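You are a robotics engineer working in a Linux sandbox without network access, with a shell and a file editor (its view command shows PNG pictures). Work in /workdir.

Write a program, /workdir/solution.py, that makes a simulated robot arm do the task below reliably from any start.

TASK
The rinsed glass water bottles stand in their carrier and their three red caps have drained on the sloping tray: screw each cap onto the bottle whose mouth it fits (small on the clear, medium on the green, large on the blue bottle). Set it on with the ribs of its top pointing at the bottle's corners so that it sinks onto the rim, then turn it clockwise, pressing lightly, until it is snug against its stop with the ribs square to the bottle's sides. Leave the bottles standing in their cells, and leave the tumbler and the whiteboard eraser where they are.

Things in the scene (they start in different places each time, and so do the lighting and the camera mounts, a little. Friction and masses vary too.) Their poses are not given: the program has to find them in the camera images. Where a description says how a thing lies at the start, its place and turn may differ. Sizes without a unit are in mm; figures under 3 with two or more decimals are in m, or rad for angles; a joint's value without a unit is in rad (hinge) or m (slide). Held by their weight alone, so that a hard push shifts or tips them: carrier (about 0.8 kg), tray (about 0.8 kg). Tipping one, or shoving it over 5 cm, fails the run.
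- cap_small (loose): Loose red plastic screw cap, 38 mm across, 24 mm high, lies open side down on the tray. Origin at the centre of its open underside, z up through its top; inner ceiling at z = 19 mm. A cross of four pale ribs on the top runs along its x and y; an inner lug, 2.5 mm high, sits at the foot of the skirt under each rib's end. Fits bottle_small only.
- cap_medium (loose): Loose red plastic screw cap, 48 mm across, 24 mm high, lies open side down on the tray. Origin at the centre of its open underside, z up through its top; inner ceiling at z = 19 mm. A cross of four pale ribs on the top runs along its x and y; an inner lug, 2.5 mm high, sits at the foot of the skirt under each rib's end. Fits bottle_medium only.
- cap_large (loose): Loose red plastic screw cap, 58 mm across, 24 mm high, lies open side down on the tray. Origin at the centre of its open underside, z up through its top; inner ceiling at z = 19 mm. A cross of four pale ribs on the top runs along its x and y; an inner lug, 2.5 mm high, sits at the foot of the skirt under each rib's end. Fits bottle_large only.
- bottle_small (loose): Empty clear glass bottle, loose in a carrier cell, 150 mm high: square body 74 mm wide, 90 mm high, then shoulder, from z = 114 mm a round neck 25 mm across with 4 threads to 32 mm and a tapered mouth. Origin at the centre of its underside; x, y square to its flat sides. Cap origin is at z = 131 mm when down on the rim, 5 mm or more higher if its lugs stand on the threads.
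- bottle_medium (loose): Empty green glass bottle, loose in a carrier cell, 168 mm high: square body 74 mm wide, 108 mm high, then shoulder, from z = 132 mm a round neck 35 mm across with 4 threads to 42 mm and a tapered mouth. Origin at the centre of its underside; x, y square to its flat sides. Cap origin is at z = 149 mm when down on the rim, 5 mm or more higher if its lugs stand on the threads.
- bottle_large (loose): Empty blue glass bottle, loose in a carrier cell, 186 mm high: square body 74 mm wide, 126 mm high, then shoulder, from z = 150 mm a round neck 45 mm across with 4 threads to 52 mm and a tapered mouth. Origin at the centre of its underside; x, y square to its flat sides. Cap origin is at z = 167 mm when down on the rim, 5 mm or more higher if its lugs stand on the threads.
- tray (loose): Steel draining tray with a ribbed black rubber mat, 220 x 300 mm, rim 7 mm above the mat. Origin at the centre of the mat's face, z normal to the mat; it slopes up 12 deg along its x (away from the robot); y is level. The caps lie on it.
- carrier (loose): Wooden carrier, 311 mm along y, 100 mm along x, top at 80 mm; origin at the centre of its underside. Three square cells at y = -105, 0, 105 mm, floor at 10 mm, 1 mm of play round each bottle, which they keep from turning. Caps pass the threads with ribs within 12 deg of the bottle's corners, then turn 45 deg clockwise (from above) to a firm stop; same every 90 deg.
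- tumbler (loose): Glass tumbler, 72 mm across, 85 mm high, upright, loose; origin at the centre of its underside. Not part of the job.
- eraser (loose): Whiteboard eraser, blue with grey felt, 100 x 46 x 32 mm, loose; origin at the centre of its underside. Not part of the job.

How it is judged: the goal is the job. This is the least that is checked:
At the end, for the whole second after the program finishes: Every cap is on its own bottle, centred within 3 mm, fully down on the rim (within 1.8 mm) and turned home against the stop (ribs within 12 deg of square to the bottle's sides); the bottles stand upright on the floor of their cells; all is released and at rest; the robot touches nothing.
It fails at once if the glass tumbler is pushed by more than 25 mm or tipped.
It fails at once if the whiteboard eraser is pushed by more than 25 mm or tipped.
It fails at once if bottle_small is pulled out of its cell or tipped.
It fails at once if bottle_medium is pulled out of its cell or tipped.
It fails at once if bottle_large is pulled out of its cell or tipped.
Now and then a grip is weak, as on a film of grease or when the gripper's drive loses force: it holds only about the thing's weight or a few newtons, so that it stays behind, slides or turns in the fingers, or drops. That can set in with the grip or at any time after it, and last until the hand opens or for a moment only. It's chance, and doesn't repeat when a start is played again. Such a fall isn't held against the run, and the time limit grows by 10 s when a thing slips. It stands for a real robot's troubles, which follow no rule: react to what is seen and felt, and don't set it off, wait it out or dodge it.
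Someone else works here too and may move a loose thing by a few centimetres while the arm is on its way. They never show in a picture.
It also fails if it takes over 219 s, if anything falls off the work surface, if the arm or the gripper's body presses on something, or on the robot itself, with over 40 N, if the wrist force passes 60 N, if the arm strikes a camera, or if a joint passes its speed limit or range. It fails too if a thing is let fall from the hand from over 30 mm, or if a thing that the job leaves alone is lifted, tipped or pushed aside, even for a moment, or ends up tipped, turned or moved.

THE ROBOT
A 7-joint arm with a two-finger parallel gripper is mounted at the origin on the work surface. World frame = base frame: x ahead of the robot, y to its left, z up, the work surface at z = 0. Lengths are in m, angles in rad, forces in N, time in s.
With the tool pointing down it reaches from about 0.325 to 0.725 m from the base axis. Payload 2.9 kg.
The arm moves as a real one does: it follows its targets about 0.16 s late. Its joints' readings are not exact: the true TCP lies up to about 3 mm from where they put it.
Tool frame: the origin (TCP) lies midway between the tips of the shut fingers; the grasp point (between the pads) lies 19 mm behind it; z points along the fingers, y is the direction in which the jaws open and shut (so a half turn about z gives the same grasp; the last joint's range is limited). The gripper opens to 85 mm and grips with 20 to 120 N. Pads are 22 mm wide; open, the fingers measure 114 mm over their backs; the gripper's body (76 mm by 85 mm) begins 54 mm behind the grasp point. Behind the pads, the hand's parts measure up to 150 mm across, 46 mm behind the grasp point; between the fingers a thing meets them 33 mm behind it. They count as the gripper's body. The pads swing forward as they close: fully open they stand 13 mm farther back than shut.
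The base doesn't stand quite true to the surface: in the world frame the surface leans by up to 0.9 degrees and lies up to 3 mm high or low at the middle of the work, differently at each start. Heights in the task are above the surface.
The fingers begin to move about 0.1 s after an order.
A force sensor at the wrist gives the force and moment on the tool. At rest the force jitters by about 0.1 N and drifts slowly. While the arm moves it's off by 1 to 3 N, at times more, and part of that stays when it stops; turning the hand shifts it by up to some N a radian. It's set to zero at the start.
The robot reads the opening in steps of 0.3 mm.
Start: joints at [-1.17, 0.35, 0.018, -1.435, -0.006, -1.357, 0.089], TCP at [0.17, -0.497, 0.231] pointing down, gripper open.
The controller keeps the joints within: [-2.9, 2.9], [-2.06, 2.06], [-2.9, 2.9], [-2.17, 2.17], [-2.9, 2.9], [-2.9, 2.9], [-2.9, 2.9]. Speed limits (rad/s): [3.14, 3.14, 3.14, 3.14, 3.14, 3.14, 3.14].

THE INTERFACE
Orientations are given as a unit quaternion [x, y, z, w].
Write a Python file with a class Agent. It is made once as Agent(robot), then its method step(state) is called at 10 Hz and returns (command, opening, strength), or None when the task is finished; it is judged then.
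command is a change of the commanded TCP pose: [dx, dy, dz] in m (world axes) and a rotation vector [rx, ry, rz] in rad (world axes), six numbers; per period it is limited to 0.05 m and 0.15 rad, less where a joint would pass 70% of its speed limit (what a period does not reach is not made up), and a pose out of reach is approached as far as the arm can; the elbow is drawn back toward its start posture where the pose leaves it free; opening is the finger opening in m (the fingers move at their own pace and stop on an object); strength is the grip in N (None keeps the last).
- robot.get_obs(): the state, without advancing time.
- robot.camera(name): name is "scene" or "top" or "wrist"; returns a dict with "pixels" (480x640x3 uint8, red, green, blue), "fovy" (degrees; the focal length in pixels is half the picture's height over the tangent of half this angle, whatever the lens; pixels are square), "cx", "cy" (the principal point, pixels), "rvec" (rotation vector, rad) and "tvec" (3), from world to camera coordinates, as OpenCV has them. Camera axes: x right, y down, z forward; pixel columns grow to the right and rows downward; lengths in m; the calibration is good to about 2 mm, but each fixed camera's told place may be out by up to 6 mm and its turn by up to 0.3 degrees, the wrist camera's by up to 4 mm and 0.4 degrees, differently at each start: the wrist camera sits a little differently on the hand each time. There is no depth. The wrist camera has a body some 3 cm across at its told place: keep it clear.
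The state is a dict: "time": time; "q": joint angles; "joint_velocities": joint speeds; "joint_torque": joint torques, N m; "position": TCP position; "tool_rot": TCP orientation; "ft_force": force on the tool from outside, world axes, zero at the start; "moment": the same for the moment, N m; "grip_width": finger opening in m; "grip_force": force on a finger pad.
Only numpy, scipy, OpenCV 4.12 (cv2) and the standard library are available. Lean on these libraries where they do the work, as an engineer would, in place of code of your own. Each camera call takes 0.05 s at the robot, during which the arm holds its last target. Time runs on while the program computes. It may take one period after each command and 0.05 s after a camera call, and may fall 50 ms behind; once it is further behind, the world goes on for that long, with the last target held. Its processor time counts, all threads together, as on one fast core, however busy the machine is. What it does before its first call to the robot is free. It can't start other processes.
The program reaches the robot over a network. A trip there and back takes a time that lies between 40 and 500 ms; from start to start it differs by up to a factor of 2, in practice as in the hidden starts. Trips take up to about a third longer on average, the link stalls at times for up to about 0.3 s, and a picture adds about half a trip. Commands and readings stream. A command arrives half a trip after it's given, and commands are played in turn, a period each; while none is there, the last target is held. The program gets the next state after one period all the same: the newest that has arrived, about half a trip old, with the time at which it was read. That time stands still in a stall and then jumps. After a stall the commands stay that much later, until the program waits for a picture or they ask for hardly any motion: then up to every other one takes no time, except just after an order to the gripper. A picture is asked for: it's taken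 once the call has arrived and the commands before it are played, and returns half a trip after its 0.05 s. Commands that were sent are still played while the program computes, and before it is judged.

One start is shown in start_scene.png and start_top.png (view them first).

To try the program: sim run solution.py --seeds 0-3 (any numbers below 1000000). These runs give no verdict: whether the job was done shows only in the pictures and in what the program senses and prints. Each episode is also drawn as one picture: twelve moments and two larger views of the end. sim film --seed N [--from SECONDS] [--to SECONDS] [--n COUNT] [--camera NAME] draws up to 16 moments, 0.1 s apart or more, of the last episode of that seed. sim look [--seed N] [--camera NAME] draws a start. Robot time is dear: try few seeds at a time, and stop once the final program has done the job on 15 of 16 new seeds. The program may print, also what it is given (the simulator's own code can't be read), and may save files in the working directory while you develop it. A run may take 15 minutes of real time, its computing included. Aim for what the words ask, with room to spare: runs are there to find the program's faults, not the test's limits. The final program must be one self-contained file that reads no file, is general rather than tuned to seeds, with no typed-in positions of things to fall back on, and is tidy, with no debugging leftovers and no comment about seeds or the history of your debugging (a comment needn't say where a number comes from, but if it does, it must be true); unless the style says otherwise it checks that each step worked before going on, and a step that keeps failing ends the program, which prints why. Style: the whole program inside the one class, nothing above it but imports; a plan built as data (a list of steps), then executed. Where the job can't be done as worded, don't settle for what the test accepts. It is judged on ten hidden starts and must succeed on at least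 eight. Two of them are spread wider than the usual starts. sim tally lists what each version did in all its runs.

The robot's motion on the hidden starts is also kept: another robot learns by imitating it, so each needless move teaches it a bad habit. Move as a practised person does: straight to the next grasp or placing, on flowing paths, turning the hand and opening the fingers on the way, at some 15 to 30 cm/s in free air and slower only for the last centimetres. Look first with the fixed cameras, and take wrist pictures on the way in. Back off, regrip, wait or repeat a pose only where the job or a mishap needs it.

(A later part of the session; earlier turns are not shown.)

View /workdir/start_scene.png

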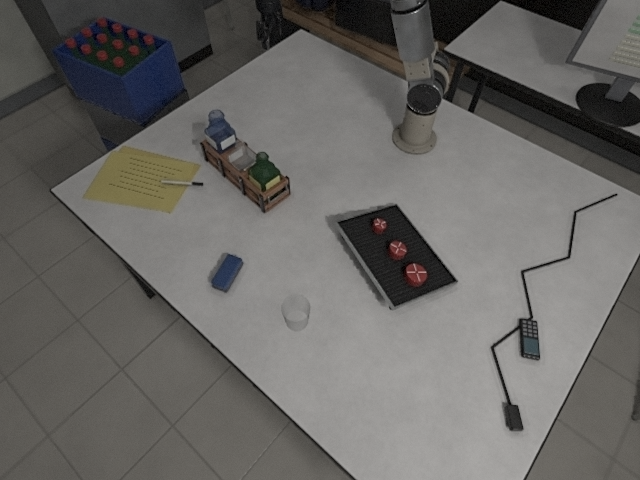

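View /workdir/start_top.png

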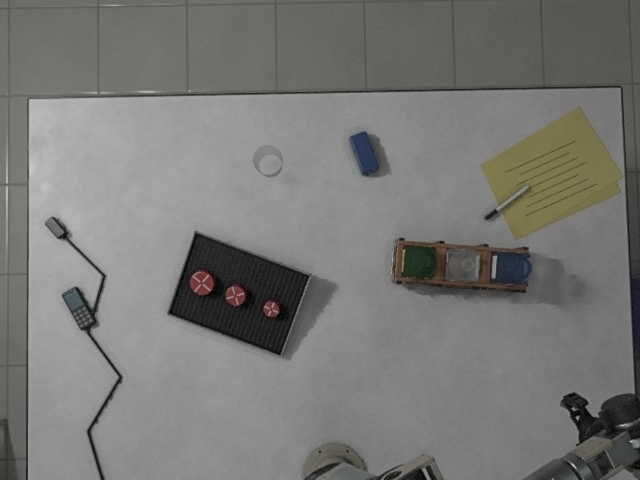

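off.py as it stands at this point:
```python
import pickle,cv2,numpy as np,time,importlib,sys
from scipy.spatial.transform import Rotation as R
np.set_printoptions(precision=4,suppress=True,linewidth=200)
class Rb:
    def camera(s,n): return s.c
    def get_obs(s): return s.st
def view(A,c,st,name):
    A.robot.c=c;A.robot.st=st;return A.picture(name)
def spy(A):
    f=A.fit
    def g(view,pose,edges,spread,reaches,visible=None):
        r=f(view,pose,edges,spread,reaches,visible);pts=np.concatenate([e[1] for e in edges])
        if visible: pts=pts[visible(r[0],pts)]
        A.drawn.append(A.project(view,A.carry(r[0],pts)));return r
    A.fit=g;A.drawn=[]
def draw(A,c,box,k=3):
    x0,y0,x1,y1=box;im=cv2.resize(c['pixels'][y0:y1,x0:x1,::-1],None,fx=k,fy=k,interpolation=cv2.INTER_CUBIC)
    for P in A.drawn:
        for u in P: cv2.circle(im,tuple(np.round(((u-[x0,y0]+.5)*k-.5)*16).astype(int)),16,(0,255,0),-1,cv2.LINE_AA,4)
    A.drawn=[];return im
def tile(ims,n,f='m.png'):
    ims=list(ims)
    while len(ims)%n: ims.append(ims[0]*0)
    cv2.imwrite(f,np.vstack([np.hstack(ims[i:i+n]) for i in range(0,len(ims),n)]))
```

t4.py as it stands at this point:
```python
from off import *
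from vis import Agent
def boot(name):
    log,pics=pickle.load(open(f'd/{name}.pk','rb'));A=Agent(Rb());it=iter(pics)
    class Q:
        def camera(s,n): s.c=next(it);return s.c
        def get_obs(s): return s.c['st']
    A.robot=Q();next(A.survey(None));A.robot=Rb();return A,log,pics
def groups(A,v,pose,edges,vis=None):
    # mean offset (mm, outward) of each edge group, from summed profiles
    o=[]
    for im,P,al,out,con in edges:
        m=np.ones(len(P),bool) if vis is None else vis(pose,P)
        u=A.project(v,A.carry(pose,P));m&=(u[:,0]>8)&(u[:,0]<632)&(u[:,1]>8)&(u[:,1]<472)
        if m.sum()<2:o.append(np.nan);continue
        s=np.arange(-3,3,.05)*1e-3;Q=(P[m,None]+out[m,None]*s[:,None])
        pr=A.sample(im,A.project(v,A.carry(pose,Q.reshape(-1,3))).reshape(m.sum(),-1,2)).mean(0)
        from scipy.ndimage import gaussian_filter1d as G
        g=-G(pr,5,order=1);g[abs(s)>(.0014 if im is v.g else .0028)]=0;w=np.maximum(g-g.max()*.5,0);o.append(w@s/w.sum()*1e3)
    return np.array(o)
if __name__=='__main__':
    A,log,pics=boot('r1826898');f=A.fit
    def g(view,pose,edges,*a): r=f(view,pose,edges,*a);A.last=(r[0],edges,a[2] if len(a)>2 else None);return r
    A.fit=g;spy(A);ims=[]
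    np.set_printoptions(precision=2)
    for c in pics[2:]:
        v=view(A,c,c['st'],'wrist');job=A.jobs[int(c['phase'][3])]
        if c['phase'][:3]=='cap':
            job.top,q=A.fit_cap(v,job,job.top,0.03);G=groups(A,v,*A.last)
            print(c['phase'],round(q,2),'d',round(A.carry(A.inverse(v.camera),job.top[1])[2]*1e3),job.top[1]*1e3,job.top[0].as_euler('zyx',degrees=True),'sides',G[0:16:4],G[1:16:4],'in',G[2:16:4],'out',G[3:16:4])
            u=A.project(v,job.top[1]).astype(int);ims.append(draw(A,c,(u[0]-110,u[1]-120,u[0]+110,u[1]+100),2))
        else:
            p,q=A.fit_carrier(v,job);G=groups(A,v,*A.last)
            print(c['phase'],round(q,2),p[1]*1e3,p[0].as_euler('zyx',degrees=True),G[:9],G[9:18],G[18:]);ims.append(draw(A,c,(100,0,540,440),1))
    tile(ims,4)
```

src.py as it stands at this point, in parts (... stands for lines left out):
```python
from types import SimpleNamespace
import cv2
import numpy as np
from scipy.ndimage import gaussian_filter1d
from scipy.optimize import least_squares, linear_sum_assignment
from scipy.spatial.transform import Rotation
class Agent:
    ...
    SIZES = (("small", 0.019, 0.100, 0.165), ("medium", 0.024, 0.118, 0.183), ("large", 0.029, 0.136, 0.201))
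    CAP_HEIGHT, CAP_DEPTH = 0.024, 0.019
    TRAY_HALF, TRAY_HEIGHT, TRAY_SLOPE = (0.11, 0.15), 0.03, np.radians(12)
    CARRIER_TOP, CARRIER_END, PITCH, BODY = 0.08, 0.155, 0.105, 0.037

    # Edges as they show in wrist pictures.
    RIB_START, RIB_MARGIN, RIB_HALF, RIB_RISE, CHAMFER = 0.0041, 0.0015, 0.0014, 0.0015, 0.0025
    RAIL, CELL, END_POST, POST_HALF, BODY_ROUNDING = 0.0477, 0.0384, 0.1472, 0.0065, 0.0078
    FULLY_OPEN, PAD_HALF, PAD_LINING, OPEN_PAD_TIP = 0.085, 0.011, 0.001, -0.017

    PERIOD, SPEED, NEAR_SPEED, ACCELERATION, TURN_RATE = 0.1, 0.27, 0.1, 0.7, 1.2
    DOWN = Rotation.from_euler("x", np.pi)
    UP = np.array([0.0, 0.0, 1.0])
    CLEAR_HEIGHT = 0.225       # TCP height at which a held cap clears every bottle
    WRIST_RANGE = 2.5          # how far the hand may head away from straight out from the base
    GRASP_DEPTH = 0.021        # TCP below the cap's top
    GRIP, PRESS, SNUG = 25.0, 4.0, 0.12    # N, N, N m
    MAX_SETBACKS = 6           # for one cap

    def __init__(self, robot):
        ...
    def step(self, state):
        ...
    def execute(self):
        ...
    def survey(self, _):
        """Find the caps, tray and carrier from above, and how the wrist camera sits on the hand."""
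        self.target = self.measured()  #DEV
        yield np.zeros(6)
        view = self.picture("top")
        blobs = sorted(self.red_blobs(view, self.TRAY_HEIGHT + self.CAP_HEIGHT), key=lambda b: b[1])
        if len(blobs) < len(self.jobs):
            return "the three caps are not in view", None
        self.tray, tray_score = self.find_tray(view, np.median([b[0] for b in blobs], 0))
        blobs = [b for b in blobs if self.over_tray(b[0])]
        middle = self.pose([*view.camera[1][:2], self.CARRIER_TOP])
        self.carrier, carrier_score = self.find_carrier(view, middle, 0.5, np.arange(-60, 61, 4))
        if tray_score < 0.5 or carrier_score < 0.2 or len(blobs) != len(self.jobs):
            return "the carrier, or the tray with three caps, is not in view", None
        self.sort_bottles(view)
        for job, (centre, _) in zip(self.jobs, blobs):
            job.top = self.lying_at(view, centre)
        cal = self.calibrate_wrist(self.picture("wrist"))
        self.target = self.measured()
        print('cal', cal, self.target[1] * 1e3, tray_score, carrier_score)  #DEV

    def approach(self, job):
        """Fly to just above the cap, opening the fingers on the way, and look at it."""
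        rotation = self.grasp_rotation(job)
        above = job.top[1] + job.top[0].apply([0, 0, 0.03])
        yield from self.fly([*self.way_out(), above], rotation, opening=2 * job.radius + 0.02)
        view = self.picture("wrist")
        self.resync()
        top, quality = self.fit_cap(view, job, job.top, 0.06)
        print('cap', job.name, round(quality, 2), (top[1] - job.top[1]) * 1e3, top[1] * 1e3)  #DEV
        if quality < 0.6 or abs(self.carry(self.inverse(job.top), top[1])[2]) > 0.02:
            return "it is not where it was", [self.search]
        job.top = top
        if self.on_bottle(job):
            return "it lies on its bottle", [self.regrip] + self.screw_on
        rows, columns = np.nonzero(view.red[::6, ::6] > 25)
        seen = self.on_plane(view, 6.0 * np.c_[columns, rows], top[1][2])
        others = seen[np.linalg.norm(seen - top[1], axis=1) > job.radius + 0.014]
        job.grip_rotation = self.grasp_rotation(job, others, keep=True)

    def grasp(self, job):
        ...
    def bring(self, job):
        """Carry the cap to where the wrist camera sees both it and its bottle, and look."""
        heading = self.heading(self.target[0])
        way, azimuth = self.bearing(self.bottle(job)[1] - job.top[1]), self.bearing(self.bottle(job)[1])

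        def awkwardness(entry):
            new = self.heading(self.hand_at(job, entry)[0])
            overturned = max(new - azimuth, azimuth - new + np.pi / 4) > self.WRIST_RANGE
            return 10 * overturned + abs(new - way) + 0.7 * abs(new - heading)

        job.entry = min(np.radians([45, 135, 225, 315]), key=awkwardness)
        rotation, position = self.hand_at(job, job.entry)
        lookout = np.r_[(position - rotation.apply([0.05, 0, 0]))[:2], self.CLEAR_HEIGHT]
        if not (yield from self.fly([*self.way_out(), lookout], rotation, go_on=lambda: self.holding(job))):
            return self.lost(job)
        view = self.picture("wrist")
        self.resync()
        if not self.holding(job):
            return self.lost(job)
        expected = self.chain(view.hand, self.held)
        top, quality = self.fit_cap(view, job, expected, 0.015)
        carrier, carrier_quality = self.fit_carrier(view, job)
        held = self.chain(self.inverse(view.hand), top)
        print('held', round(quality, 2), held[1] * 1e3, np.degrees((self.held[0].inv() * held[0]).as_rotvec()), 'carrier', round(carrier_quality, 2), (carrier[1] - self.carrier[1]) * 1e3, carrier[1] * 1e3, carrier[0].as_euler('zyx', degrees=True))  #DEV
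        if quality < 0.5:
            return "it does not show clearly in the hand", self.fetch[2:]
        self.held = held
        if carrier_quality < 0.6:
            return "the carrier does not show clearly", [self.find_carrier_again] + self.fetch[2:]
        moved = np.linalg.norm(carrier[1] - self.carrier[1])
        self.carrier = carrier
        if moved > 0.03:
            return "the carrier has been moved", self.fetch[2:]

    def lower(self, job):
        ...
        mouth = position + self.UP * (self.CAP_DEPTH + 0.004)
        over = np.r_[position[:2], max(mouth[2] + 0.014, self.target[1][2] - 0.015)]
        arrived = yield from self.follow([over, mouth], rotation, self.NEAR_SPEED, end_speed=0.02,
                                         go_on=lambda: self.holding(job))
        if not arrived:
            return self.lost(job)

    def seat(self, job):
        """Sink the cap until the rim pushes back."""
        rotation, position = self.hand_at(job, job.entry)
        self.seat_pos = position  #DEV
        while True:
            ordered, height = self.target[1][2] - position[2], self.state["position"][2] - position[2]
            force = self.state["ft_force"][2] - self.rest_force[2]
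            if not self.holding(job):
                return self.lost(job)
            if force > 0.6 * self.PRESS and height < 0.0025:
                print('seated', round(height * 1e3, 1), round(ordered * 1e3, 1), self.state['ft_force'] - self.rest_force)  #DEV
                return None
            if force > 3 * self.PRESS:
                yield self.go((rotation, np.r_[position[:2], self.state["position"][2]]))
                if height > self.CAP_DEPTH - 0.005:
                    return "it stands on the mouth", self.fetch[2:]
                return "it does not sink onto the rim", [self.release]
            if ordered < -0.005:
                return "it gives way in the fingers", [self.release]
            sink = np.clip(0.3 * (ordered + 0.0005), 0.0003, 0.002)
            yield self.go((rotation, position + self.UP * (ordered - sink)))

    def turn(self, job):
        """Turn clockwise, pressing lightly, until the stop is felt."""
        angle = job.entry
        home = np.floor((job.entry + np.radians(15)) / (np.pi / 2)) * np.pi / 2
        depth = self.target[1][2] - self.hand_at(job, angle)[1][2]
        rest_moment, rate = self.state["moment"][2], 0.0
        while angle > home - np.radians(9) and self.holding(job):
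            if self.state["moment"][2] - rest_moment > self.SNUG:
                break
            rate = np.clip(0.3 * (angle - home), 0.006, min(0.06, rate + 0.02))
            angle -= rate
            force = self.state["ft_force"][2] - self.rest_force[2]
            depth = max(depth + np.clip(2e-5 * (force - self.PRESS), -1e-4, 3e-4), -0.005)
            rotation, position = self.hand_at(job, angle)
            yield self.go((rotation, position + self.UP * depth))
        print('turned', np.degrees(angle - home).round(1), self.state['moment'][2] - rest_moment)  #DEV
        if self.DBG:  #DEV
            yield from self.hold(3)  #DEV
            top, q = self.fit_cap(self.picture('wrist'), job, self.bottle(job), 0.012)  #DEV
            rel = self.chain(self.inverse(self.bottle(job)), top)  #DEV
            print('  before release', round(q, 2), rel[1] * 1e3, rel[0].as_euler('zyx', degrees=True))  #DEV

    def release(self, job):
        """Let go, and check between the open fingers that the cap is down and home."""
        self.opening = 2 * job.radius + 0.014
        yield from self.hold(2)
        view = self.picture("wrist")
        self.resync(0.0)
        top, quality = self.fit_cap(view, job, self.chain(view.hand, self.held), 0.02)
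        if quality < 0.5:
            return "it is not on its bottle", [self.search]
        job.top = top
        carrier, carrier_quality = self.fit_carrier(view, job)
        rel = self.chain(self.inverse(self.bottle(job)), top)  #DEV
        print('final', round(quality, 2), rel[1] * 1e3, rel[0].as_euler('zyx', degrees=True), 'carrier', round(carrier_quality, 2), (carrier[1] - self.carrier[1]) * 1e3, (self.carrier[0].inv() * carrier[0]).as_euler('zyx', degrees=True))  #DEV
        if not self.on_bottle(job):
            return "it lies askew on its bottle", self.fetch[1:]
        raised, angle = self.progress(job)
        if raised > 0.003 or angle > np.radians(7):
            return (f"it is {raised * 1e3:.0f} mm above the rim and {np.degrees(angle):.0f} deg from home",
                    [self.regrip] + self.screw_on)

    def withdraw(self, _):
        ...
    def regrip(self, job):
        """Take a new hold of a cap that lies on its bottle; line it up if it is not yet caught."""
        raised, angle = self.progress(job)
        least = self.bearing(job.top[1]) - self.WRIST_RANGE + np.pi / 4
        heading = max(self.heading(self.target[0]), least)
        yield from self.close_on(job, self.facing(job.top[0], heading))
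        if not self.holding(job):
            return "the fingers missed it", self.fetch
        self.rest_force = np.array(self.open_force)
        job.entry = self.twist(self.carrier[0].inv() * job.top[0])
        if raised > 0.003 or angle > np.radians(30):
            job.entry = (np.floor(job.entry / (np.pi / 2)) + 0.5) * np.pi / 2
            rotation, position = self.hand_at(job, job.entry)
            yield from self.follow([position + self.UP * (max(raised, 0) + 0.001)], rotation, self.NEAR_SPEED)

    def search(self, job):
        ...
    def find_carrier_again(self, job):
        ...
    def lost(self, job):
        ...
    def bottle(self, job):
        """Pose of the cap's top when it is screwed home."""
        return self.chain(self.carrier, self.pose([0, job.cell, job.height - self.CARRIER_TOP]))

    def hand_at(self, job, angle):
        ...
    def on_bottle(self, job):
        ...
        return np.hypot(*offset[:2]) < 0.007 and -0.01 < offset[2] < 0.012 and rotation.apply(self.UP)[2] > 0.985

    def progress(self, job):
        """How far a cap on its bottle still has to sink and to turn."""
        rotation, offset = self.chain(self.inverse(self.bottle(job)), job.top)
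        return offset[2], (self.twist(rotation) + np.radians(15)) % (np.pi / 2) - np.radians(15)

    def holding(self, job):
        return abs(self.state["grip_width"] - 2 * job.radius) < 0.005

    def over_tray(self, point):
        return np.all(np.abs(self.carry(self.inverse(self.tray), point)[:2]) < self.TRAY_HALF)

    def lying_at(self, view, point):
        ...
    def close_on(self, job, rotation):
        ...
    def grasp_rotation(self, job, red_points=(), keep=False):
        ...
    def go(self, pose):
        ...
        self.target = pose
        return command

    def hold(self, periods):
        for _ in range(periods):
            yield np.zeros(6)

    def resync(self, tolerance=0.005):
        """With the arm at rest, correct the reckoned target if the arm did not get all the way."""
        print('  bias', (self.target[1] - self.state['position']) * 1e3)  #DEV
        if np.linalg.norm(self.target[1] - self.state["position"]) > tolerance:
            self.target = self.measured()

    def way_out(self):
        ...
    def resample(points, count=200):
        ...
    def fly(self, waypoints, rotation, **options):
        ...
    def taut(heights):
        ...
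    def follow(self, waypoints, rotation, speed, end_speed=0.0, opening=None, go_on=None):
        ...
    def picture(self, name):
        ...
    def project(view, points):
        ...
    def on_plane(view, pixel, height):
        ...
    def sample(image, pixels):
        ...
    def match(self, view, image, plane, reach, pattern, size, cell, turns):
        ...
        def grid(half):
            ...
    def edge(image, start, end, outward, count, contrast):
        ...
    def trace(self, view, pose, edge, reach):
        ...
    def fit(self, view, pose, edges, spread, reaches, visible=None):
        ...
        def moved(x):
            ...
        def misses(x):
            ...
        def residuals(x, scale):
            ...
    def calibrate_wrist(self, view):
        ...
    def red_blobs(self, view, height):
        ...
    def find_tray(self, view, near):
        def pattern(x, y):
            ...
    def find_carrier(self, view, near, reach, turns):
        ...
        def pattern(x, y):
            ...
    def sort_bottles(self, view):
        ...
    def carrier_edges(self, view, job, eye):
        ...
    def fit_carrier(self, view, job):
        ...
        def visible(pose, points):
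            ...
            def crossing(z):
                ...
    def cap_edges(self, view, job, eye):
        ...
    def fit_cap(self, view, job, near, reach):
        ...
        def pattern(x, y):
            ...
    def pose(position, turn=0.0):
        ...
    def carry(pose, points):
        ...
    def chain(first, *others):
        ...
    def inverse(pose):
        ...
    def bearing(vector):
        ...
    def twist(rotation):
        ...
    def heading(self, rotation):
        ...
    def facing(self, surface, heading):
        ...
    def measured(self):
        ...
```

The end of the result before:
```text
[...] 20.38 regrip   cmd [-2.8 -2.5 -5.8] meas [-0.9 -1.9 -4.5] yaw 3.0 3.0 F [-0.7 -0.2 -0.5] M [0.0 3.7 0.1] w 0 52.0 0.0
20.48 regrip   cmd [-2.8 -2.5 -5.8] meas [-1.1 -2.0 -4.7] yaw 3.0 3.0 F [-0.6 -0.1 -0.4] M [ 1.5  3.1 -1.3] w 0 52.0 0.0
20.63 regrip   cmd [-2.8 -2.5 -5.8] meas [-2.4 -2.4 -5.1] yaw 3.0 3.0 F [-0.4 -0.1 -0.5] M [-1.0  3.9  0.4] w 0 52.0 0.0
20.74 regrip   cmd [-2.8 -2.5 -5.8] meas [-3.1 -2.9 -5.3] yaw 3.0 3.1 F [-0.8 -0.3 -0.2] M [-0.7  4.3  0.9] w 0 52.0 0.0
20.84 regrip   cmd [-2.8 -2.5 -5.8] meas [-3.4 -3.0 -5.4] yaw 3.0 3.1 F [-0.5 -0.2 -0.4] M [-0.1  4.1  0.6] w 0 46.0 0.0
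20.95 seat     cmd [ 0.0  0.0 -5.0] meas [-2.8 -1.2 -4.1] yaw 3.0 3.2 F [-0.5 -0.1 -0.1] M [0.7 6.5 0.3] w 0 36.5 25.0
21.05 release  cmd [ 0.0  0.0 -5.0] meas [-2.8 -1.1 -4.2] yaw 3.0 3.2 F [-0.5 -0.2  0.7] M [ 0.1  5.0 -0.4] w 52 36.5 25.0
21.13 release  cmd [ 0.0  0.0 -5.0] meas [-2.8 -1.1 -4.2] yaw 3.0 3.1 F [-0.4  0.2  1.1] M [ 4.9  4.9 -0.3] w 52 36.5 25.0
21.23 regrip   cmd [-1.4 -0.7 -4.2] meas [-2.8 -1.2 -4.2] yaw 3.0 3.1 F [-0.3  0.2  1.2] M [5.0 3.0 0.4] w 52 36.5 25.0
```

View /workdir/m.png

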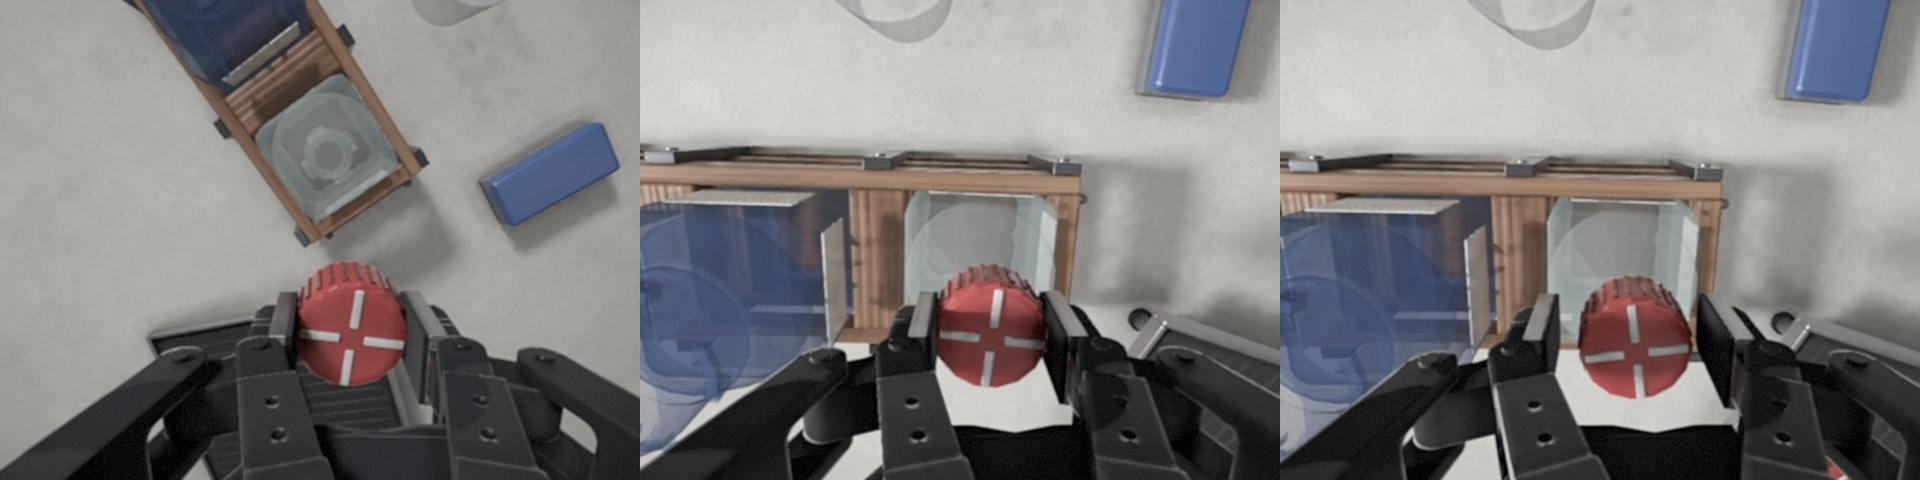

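```bash
cd /workdir; python3 - <<'E'
from off import *
np.set_printoptions(precision=1)
for n in ('r1868064','r1811726','r1792664'):
    log,pics=pickle.load(open(f'd/{n}.pk','rb'))
    print(n,[(round(p['st']['time'],2),p['st']['position']*1e3) for p in pics[:2]])
    for l in log[:11]: print('  ',round(l[0]['time'],2),l[1]*1e3,l[0]['position']*1e3,l[0]['q'][:4]*1e3)
for i in range(14):
    st=pickle.load(open(f'd/s{i:02d}.pk','rb'))['st'];print(st['position']*1e3,(st['q']-[-1.17, 0.35, 0.018, -1.435, -0.006, -1.357, 0.089])*1e3,st['joint_torque'][:4])
E
```

```text
r1868064 [(0.67, array([ 174.7, -492.9,  228.3])), (1.74, array([ 174.7, -492.9,  228.3]))]
   0.0 [ 174.9 -492.9  228.3] [ 174.9 -492.9  228.3] [-1165.8   349.8    22.4 -1441.3]
   0.0 [ 175.8 -491.4  227.7] [ 174.9 -492.9  228.3] [-1165.8   349.8    22.4 -1441.3]
   1.84 [ 178.6 -487.7  225.9] [ 174.7 -492.9  228.4] [-1165.9   349.7    22.3 -1441.3]
   1.96 [ 184.3 -480.   222.4] [ 174.8 -492.9  228.3] [-1165.9   349.7    22.4 -1441.3]
   2.05 [ 193.5 -467.7  216.8] [ 174.8 -492.9  228.3] [-1165.9   349.7    22.4 -1441.3]
   2.08 [ 205.5 -451.6  209.4] [ 174.7 -492.9  228.3] [-1165.9   349.7    22.3 -1441.3]
   2.17 [ 219.3 -433.   200.9] [ 174.7 -492.9  228.3] [-1165.9   349.7    22.3 -1441.3]
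   2.33 [ 233.9 -413.4  191.9] [ 174.7 -492.9  228.4] [-1166.    349.7    22.3 -1441.2]
   2.42 [ 248.6 -393.6  182.8] [ 174.7 -492.9  228.4] [-1166.    349.7    22.4 -1441.3]
   2.58 [ 263.3 -373.8  173.7] [ 174.9 -493.1  229.8] [-1165.8   345.9    22.3 -1442.7]
   2.67 [ 278.  -354.   164.7] [ 175.1 -490.8  228.7] [-1163.2   339.6    22.3 -1454.6]
r1811726 [(0.35, array([ 174. , -495.3,  228.5])), (0.91, array([ 173.9, -495.3,  228.5]))]
   0.0 [ 174.1 -495.1  228.4] [ 174.1 -495.1  228.4] [-1165.9   354.7    22.3 -1434.8]
   1.13 [ 175.6 -492.2  227.9] [ 173.9 -495.3  228.5] [-1166.    354.7    22.3 -1434.6]
   1.24 [ 178.5 -486.6  226.7] [ 173.9 -495.3  228.6] [-1165.9   354.7    22.3 -1434.6]
   1.33 [ 183.9 -475.9  224.6] [ 173.9 -495.3  228.5] [-1166.    354.7    22.3 -1434.6]
   1.43 [ 191.5 -461.   221.6] [ 173.9 -495.3  228.5] [-1166.    354.7    22.3 -1434.6]
   1.54 [ 201.3 -441.8  217.7] [ 173.9 -495.3  228.6] [-1166.    354.6    22.3 -1434.6]
   1.64 [ 213.  -419.   213.2] [ 174.2 -495.3  228.7] [-1165.6   354.1    22.3 -1434.8]
   1.73 [ 224.9 -395.7  208.5] [ 174.5 -494.2  229.4] [-1162.5   347.6    20.5 -1442.2]
   1.77 [ 236.8 -372.3  203.8] [ 174.6 -492.9  229.4] [-1160.7   344.8    20.  -1446.3]
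   1.96 [ 248.7 -349.   199.1] [ 175.8 -478.1  227. ] [-1141.    315.8    13.2 -1492.9]
   2.05 [ 260.7 -325.6  194.4] [ 182.8 -464.9  224.8] [-1118.    293.9    12.2 -1527.8]
r1792664 [(0.35, array([ 174. , -495.3,  228.5])), (0.91, array([ 173.9, -495.3,  228.5]))]
   0.0 [ 174.1 -495.1  228.4] [ 174.1 -495.1  228.4] [-1165.9   354.7    22.3 -1434.8]
   1.12 [ 175.6 -492.2  227.9] [ 173.9 -495.3  228.6] [-1166.    354.6    22.3 -1434.7]
   1.23 [ 178.5 -486.6  226.7] [ 173.9 -495.3  228.5] [-1166.    354.7    22.3 -1434.6]
   1.33 [ 183.9 -475.9  224.6] [ 173.9 -495.3  228.5] [-1166.    354.7    22.3 -1434.6]
   1.43 [ 191.5 -461.   221.6] [ 173.9 -495.3  228.5] [-1166.    354.6    22.3 -1434.6]
   1.53 [ 201.3 -441.8  217.7] [ 173.9 -495.3  228.5] [-1166.    354.7    22.3 -1434.6]
   1.63 [ 213.  -419.   213.2] [ 174.1 -495.2  228.6] [-1165.7   354.4    22.3 -1434.8]
   1.73 [ 224.9 -395.7  208.5] [ 174.5 -494.2  229.4] [-1162.5   347.6    20.5 -1442.2]
   1.76 [ 236.8 -372.3  203.8] [ 174.6 -493.2  229.4] [-1161.2   345.3    20.1 -1445.5]
   1.86 [ 248.7 -349.   199.1] [ 174.7 -487.2  228.5] [-1154.4   333.     18.2 -1465.1]
   2.04 [ 260.7 -325.6  194.4] [ 183.1 -464.9  224.8] [-1117.8   294.     12.7 -1527.6]
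[ 174.1 -493.   225.6] [ 2.9  4.8  4.3 -6.4  4.9  1.2  1.6] [ -0.5 -23.   -1.5  12.3]
[ 170.1 -497.1  231. ] [-4.3 -0.2  4.1  0.2  0.   0.5  1.5] [  0.3 -34.9  -1.3  17.3]
[ 174.1 -495.1  228.4] [ 4.1  4.7  4.3  0.2 -0.1 -1.5  1.9] [ -0.2 -23.1  -1.2  17.3]
[ 170.8 -494.2  225.6] [-3.9  4.8  4.3 -6.5  5.   1.3  1.4] [  0.2 -23.2  -1.4  12.3]
[ 174.9 -492.9  228.3] [ 4.2 -0.2  4.4 -6.3  4.9  1.3  1.7] [ -0.8 -35.   -1.3  12.3]
[ 173.4 -493.2  228.5] [ 4.1 -0.2  4.3 -6.3  0.3  0.2  1.7] [ -0.2 -34.6  -1.2  12.2]
[ 171.6 -496.6  230.8] [-4.1 -0.2  4.2  0.2  4.9  0.9  1.6] [ -0.1 -34.8  -1.3  17.3]
[ 170.6 -494.2  228.3] [-4.2 -0.2  4.2 -6.3  5.   1.1  1.4] [ -0.2 -35.   -1.4  12.3]
[ 173.2 -493.3  225.9] [ 4.   4.8  4.3 -6.4  0.1  0.4  2. ] [ -0.7 -23.   -1.7  12.2]
[ 170.9 -494.2  225.6] [-3.7  4.8  4.3 -6.4  5.   1.4  1.9] [  0.3 -23.3  -1.3  12.3]
[ 170.5 -494.1  228.3] [-4.2 -0.1  4.2 -6.3  4.9  0.3  1.3] [ -0.2 -34.7  -1.4  12.3]
[ 173.1 -496.4  231. ] [ 1.5 -0.2  4.2  0.2 -0.1  1.4  1.9] [ -0.5 -35.5  -1.6  17.2]
[ 171.6 -494.   228.2] [-2.2 -0.2  4.2 -6.4  4.9  1.4  1.6] [ -0.4 -35.2  -1.6  12.3]
[ 169.3 -494.9  225.9] [-4.2  4.8  4.3 -6.4  0.2  1.2  1.5] [ -0.2 -23.   -1.4  12.3]
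```

```bash
cd /workdir; cat > rp.py <<'E'
from off import *
import src
Agent=src.Agent
def boot(name):
    log,pics=pickle.load(open(f'd/{name}.pk','rb'));A=Agent(Rb());A.state=log[0][0]
    class Q:
        def camera(s,n): s.c=[p for p in pics if p['name']==n][0];return s.c
        def get_obs(s): return s.c['st']
    A.robot=Q();list(A.survey(None) or []);A.robot=Rb();return A,log,pics
E
cat > t5.py <<'E'
from rp import *
items=[]
A,log,pics=boot('r1826898');items+=[(A,pics[i],j) for i,j in((12,0),(15,1),(16,2))]
A,log,pics=boot('r1868064');items+=[(A,pics[3],0)]
A,log,pics=boot('r1811726');p1=pickle.load(open('d/p1.pk','rb'))[1]
items+=[(A,p1[i],j) for i,j in((6,0),(7,1),(5,2))]+[(A,pics[3+3*j],j) for j in range(3)]
ims=[]
for A,c,j in items:
    v=view(A,c,c['st'],'wrist');job=A.jobs[j];A.carrier,q=A.fit_carrier(v,job);b=A.bottle(job)
    xs=np.arange(-.03,.03,.00016);X,Y=np.meshgrid(xs,xs);uv=A.project(v,A.carry(b,np.c_[X.ravel(),Y.ravel(),X.ravel()*0-.005])).reshape(*X.shape,2)
    o=[]
    for im in (v.grey,v.warm/(v.grey+10)):
        f=A.sample(im,uv);lo,hi=np.percentile(f[np.hypot(X,Y)<job.radius],[1,99]);f=cv2.cvtColor(np.clip((f-lo)/(hi-lo)*255,0,255).astype(np.uint8),cv2.COLOR_GRAY2BGR)
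        for a in np.arange(0,6.28,.2): cv2.circle(f,(int(187.5+np.cos(a)*(job.radius-.012)/.00016),int(187.5+np.sin(a)*(job.radius-.012)/.00016)),1,(0,0,255),-1)
        e=A.carry(A.inverse(b),v.camera[1]);cv2.putText(f,'%d %d'%(e[0]*1e3,e[1]*1e3),(5,20),0,.6,(0,255,0),2);o.append(f)
    ims.append(np.vstack(o))
tile(ims,5)
E
python3 t5.py
```

View /workdir/m.png

```text
cal 1.0 [ 174.73   -492.894   228.3633] 0.9239240288734436 0.48168569803237915
cal 1.0 [ 174.7316 -492.8949  228.3442] 0.9241091012954712 0.47958242893218994
cal 1.0 [ 173.9674 -495.266   228.5415] 0.9366856217384338 0.671614944934845
```

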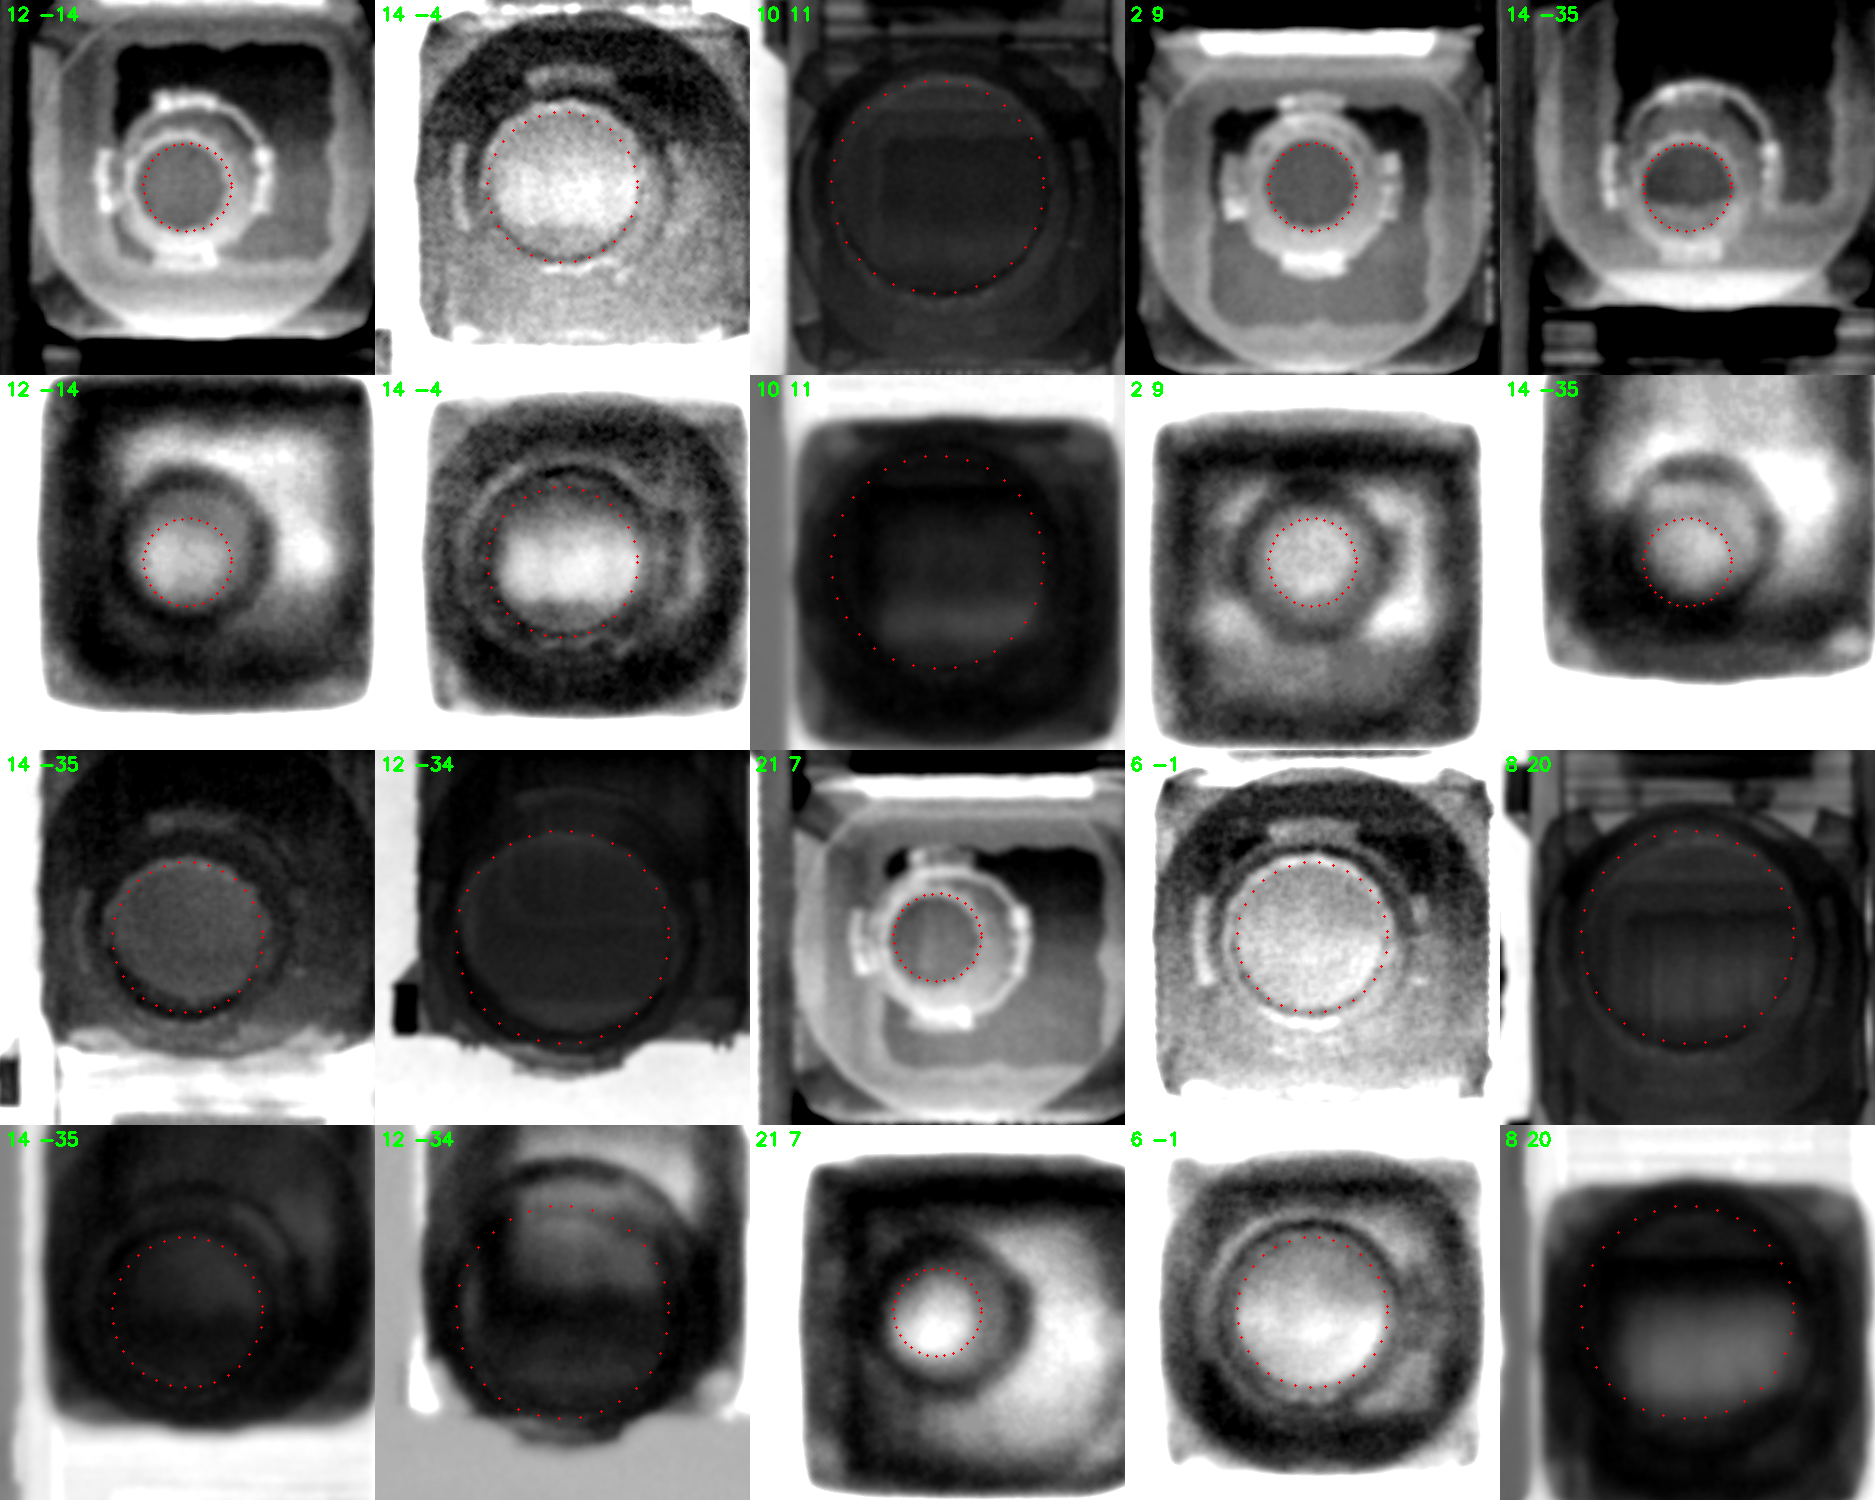

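```bash
cd /workdir; python3 - <<'E'
s=open('src.py').read()
def rep(a,b):
    global s
    assert s.count(a)==1,(s.count(a),a); s=s.replace(a,b)
rep('''    FULLY_OPEN, PAD_HALF''','''    SEEN_LOW = 0.0043          # a seated cap measures this much lower against the carrier than SIZES say
    FULLY_OPEN, PAD_HALF''')
rep('''    CLEAR_HEIGHT = 0.225 ''','''    START = np.array([0.17, -0.497, 0.231])    # the controller's first target; friction offsets the reading
    CLEAR_HEIGHT = 0.225 ''')
rep('''        self.target = self.measured()  #DEV
        yield np.zeros(6)
''','''        self.target = (self.facing(Rotation.identity(), self.heading(self.measured()[0])), self.START)
        self.resync()
''')
rep('''        self.target = self.measured()
        print('cal',''','''        yield from ()
        print('cal',''')
rep('def resync(self, tolerance=0.005)','def resync(self)')
rep('> tolerance:','> 0.009:')
rep('self.resync(0.0)','self.resync()')
rep("job.cell, job.height - self.CARRIER_TOP]))","job.cell, job.height - self.CARRIER_TOP - self.SEEN_LOW]))")
a=s.index('    def seat(');b=s.index('        if self.DBG')
s=s[:a]+'''    def seat(self, job):
        """Sink the cap until the rim pushes back."""
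        self.seat_pos = self.hand_at(job, job.entry)[1]  #DEV
        while self.holding(job):
            force = self.feel()
            rotation, position = self.hand_at(job, job.entry)
            ordered, height = self.target[1][2] - position[2], self.state["position"][2] - position[2]
            if force > 0.6 * self.PRESS and height < 0.002:
                print('seated', round(height * 1e3, 1), round(ordered * 1e3, 1), self.state['ft_force'] - self.rest_force)  #DEV
                return None
            if force > 3 * self.PRESS:
                yield self.go((rotation, position + self.UP * height))
                if height > self.CAP_DEPTH - 0.005:
                    return "it stands on the mouth", self.fetch[2:]
                return "it does not sink onto the rim", [self.release]
            if ordered < (0 if self.state["grip_force"] < 0.5 * self.GRIP else -0.006):
                return "the grip gives way", [self.release]
            sink = np.clip(0.4 * (ordered + 0.001), 0.0003, 0.0022)
            yield self.go((rotation, position + self.UP * (ordered - sink)))
        return "it slipped out of the fingers", [self.release]

    def turn(self, job):
        """Turn clockwise, pressing lightly, until the stop is felt; then take the strain off."""
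        angle = job.entry
        home = np.floor((job.entry + np.radians(15)) / (np.pi / 2)) * np.pi / 2
        depth = self.target[1][2] - self.hand_at(job, angle)[1][2]
        rest_moment, rate, snug = self.state["moment"][2], 0.0, False

        def press_at(angle):
            nonlocal depth
            depth = max(depth + np.clip(3e-5 * (self.feel() - self.PRESS), -1e-4, 3e-4), -0.006)
            rotation, position = self.hand_at(job, angle)
            return self.go((rotation, position + self.UP * depth))

        while angle > home - np.radians(9) and self.holding(job) and not snug:
            rate = np.clip(0.4 * (angle - home + np.radians(2.5)), 0.005, min(0.07, rate + 0.02))
            angle -= rate
            yield press_at(angle)
            snug = self.state["moment"][2] - rest_moment > self.SNUG
        behind = self.twist(self.measured()[0] * self.target[0].inv())
        print('turned', np.degrees([angle - home, angle - home + behind]), self.state['moment'][2] - rest_moment, round(depth * 1e3, 1), self.state['ft_force'] - self.rest_force)  #DEV
        if snug:
            eased = min(angle + behind + np.radians(2), max(angle, home))
            for share in (0.4, 0.8, 1, 1):
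                yield press_at(angle + share * (eased - angle))
'''+s[b:]
rep('''    def holding(self, job):''','''    def feel(self):
        """Give way to a sideways push of the bottle's neck; return the upward force on the hand."""
        force = self.state["ft_force"] - self.rest_force
        push = np.sign(force) * np.clip(np.abs(force) - 0.5, 0, 3) * [1, 1, 0]
        self.carrier = (self.carrier[0], self.carrier[1] + 1e-4 * push)
        return force[2]

    def holding(self, job):''')
rep('''        self.rest_force = np.array(self.open_force)
''','''        self.rest_force = np.array(self.open_force)
        shift = (job.top[1] - self.bottle(job)[1]) * [1, 1, raised < 0.002]
        self.carrier = (self.carrier[0], self.carrier[1] + shift)
''')
rep('''        self.opening = 2 * job.radius + 0.014
        yield from self.hold(2)
''','''        for gap in (0.001, 0.014, 0.014):
            self.opening = 2 * job.radius + gap
            yield from self.hold(1)
''')
open('src.py','w').write(s)
E
sed -i 's/DBG = True/DBG = False/' dev.part; cat src.py dev.part > dev.py; sim run dev.py --seeds 3-4
```

```text
seed 3: ran (63.47 s, 0.6 s of it while the program computed)
  peaks (forces smoothed over 0.04 s; joint_speed as a share of its limit): {'wrist_N': 18.11, 'joint_speed': 0.35}
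  printed:
      bias [-4.87 -4.15  2.71]
    cal 1.0 [ 170. -497.  231.] 0.9234930872917175 0.4784466028213501
      bias [ 1.33 -0.4  -0.15]
    cap small 0.94 [-0.34  6.51 -2.39] [ 416.25 -171.22   51.07]
      bias [-0.09 -0.51 -0.46]
    held 0.89 [  0.9    0.28 -20.35] [-0.02 -0.08  0.28] carrier 0.98 [ 3.71  5.18 -0.89] [596.24 159.96  79.11] [ 1.16 -0.2  -0.15]
    seated 0.3 -2.8 [-0.73 -1.54  2.8 ]
    turned [-5.27 -3.06] 0.1255576147593065 3.3 [ 0.19 -0.43 12.26]
      bias [ 0.06 -3.22  0.27]
    final 0.87 [ 0.07  0.75 -0.39] [ 2.13 -0.11  0.28] carrier 0.63 [ 1.95  1.51 -0.8 ] [-0.16 -0.04 -0.21]
      bias [-0.21  0.39 -0.85]
    cap medium 0.97 [ 0.51  6.81 -0.38] [438.01 -97.64  52.5 ]
      bias [-0.08  0.12 -0.46]
    held 0.9 [ -1.84   0.22 -19.17] [ 0.21 -0.09  0.55] carrier 0.95 [-1.84  1.39 -0.99] [592.23 160.46  78.12] [ 1.18 -0.76  0.47]
    seated 1.4 -1.9 [-0.53 -0.92  3.44]
    turned [-4.99 -2.19] 0.13338567781461608 4.2 [-0.04  0.02 15.84]
      bias [-0.19 -0.14  0.65]
    final 0.88 [1.19 1.23 2.52] [-91.56   0.11   0.07] carrier 0.78 [1.93 1.18 0.51] [-0.02  0.   -0.25]
      bias [-0.35 -0.16 -1.25]
    cap large 0.95 [ 0.27  5.32 -2.69] [ 391.78 -258.85   51.39]
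    40.8 s, large cap: it slipped out of the fingers.
      bias [-0.46 -0.57 -0.79]
    cap large 0.95 [-4.89  3.21 -1.42] [ 386.89 -255.64   49.97]
      bias [ 0.03 -0.38 -0.38]
    held 0.94 [ -1.46   0.25 -19.21] [ 0.19 -0.17  0.49] carrier 0.88 [3.13 0.47 1.22] [594.07 160.25  79.34] [ 1.19 -0.76  0.71]
    51.1 s, large cap: the grip gives way.
      bias [ 0.01 -0.34 -0.27]
    final 0.88 [-0.17 -0.33  1.66] [-45.05  -0.04  -0.04] carrier 0.77 [ 0.67 -0.07  1.37] [-0.07  0.36 -0.68]
    52.4 s, large cap: it is 2 mm above the rim and 45 deg from home.
    seated -0.8 -4.7 [-1.04 -0.52  3.6 ]
    turned [-4.99 -2.3 ] 0.12381650980093868 1.4 [ 0.63  0.52 14.05]
      bias [-0.06 -0.59  0.42]
    final 0.86 [0.95 1.13 0.15] [-91.53   0.01   0.1 ] carrier 0.8 [ 2.15  1.   -1.58] [-0.14 -0.11  0.31]
    All three caps are screwed on.
    saved r1892789
seed 4: ran (46.23 s, 0.76 s of it while the program computed)
  peaks (forces smoothed over 0.04 s; joint_speed as a share of its limit): {'wrist_N': 24.13, 'joint_speed': 0.68}
  printed:
      bias [-0.8  -2.83  5.4 ]
    cal 1.0 [ 170. -497.  231.] 0.9282451272010803 0.5745335817337036
      bias [ 1.64  1.53 -0.83]
    cap small 0.92 [3.87 4.89 6.47] [427.57 318.68  59.34]
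      bias [ 0.96  1.98 -1.08]
    held 0.86 [ -1.52   0.25 -19.43] [-0.1   0.07 -0.43] carrier 0.93 [6.14 1.1  4.58] [530.86 -98.62  84.58] [-10.21   0.35   0.22]
    15.2 s, small cap: the grip gives way.
      bias [ 0.34  1.95 -0.2 ]
    final 0.86 [-1.88 -0.62  0.03] [43.25  0.06 -0.19] carrier 0.76 [-0.66 -2.03 -9.46] [-0.12  0.06  0.05]
    16.2 s, small cap: it is 0 mm above the rim and 43 deg from home.
    seated 0.8 -2.7 [0.16 0.39 2.76]
    turned [-4.99 -3.07] 0.1433752811543034 0.7 [-0.32  0.66 15.39]
      bias [ 0.16  1.86 -0.36]
    final 0.94 [ 0.14 -1.66  0.97] [ 0.21 -0.04 -0.05] carrier 0.84 [ 0.49 -5.64 -0.21] [-0.11 -0.18 -0.35]
      bias [-0.16  2.21 -1.47]
    cap medium 0.93 [3.44 4.69 7.24] [415.15 398.2   60.53]
      bias [ 0.43 -1.76 -1.06]
    held 0.82 [ -1.91   0.05 -18.81] [ 0.02  0.06 -0.18] carrier 0.95 [-1.39 -1.62 -1.08] [529.18 -98.08  83.54] [-10.17   0.03  -0.06]
    34.5 s, medium cap: it does not sink onto the rim.
      bias [1.36 2.6  1.59]
    final 0.92 [ 0.74 -1.87  2.76] [44.19  0.1  -0.11] carrier 0.79 [ 1.01 -1.73 -0.41] [-0.09 -0.24  0.99]
    35.4 s, medium cap: it is 3 mm above the rim and 44 deg from home.
    37.9 s, medium cap: it does not sink onto the rim.
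      bias [ 1.62  2.17 -0.03]
    final 0.89 [-0.74 -0.31  2.66] [46.85  0.12 -0.15] carrier 0.78 [-0.02  0.13 -0.42] [-0.12 -0.33  1.  ]
    38.8 s, medium cap: it is 3 mm above the rim and 47 deg from home.
    41.0 s, medium cap: it does not sink onto the rim.
      bias [1.42 3.34 1.62]
    final 0.88 [ 0.09 -0.31  2.87] [43.29  0.1  -0.23] carrier 0.78 [ 0.86 -0.36  0.95] [-0.08 -0.46  0.5 ]
    42.0 s, medium cap: it is 3 mm above the rim and 43 deg from home.
    Giving up, medium cap: it does not sink onto the rim.
    saved r1888318
seed 3 drawn, picture: /workdir/pics/film_21_3.png
seed 4 drawn, picture: /workdir/pics/film_21_4.png
2 run
```

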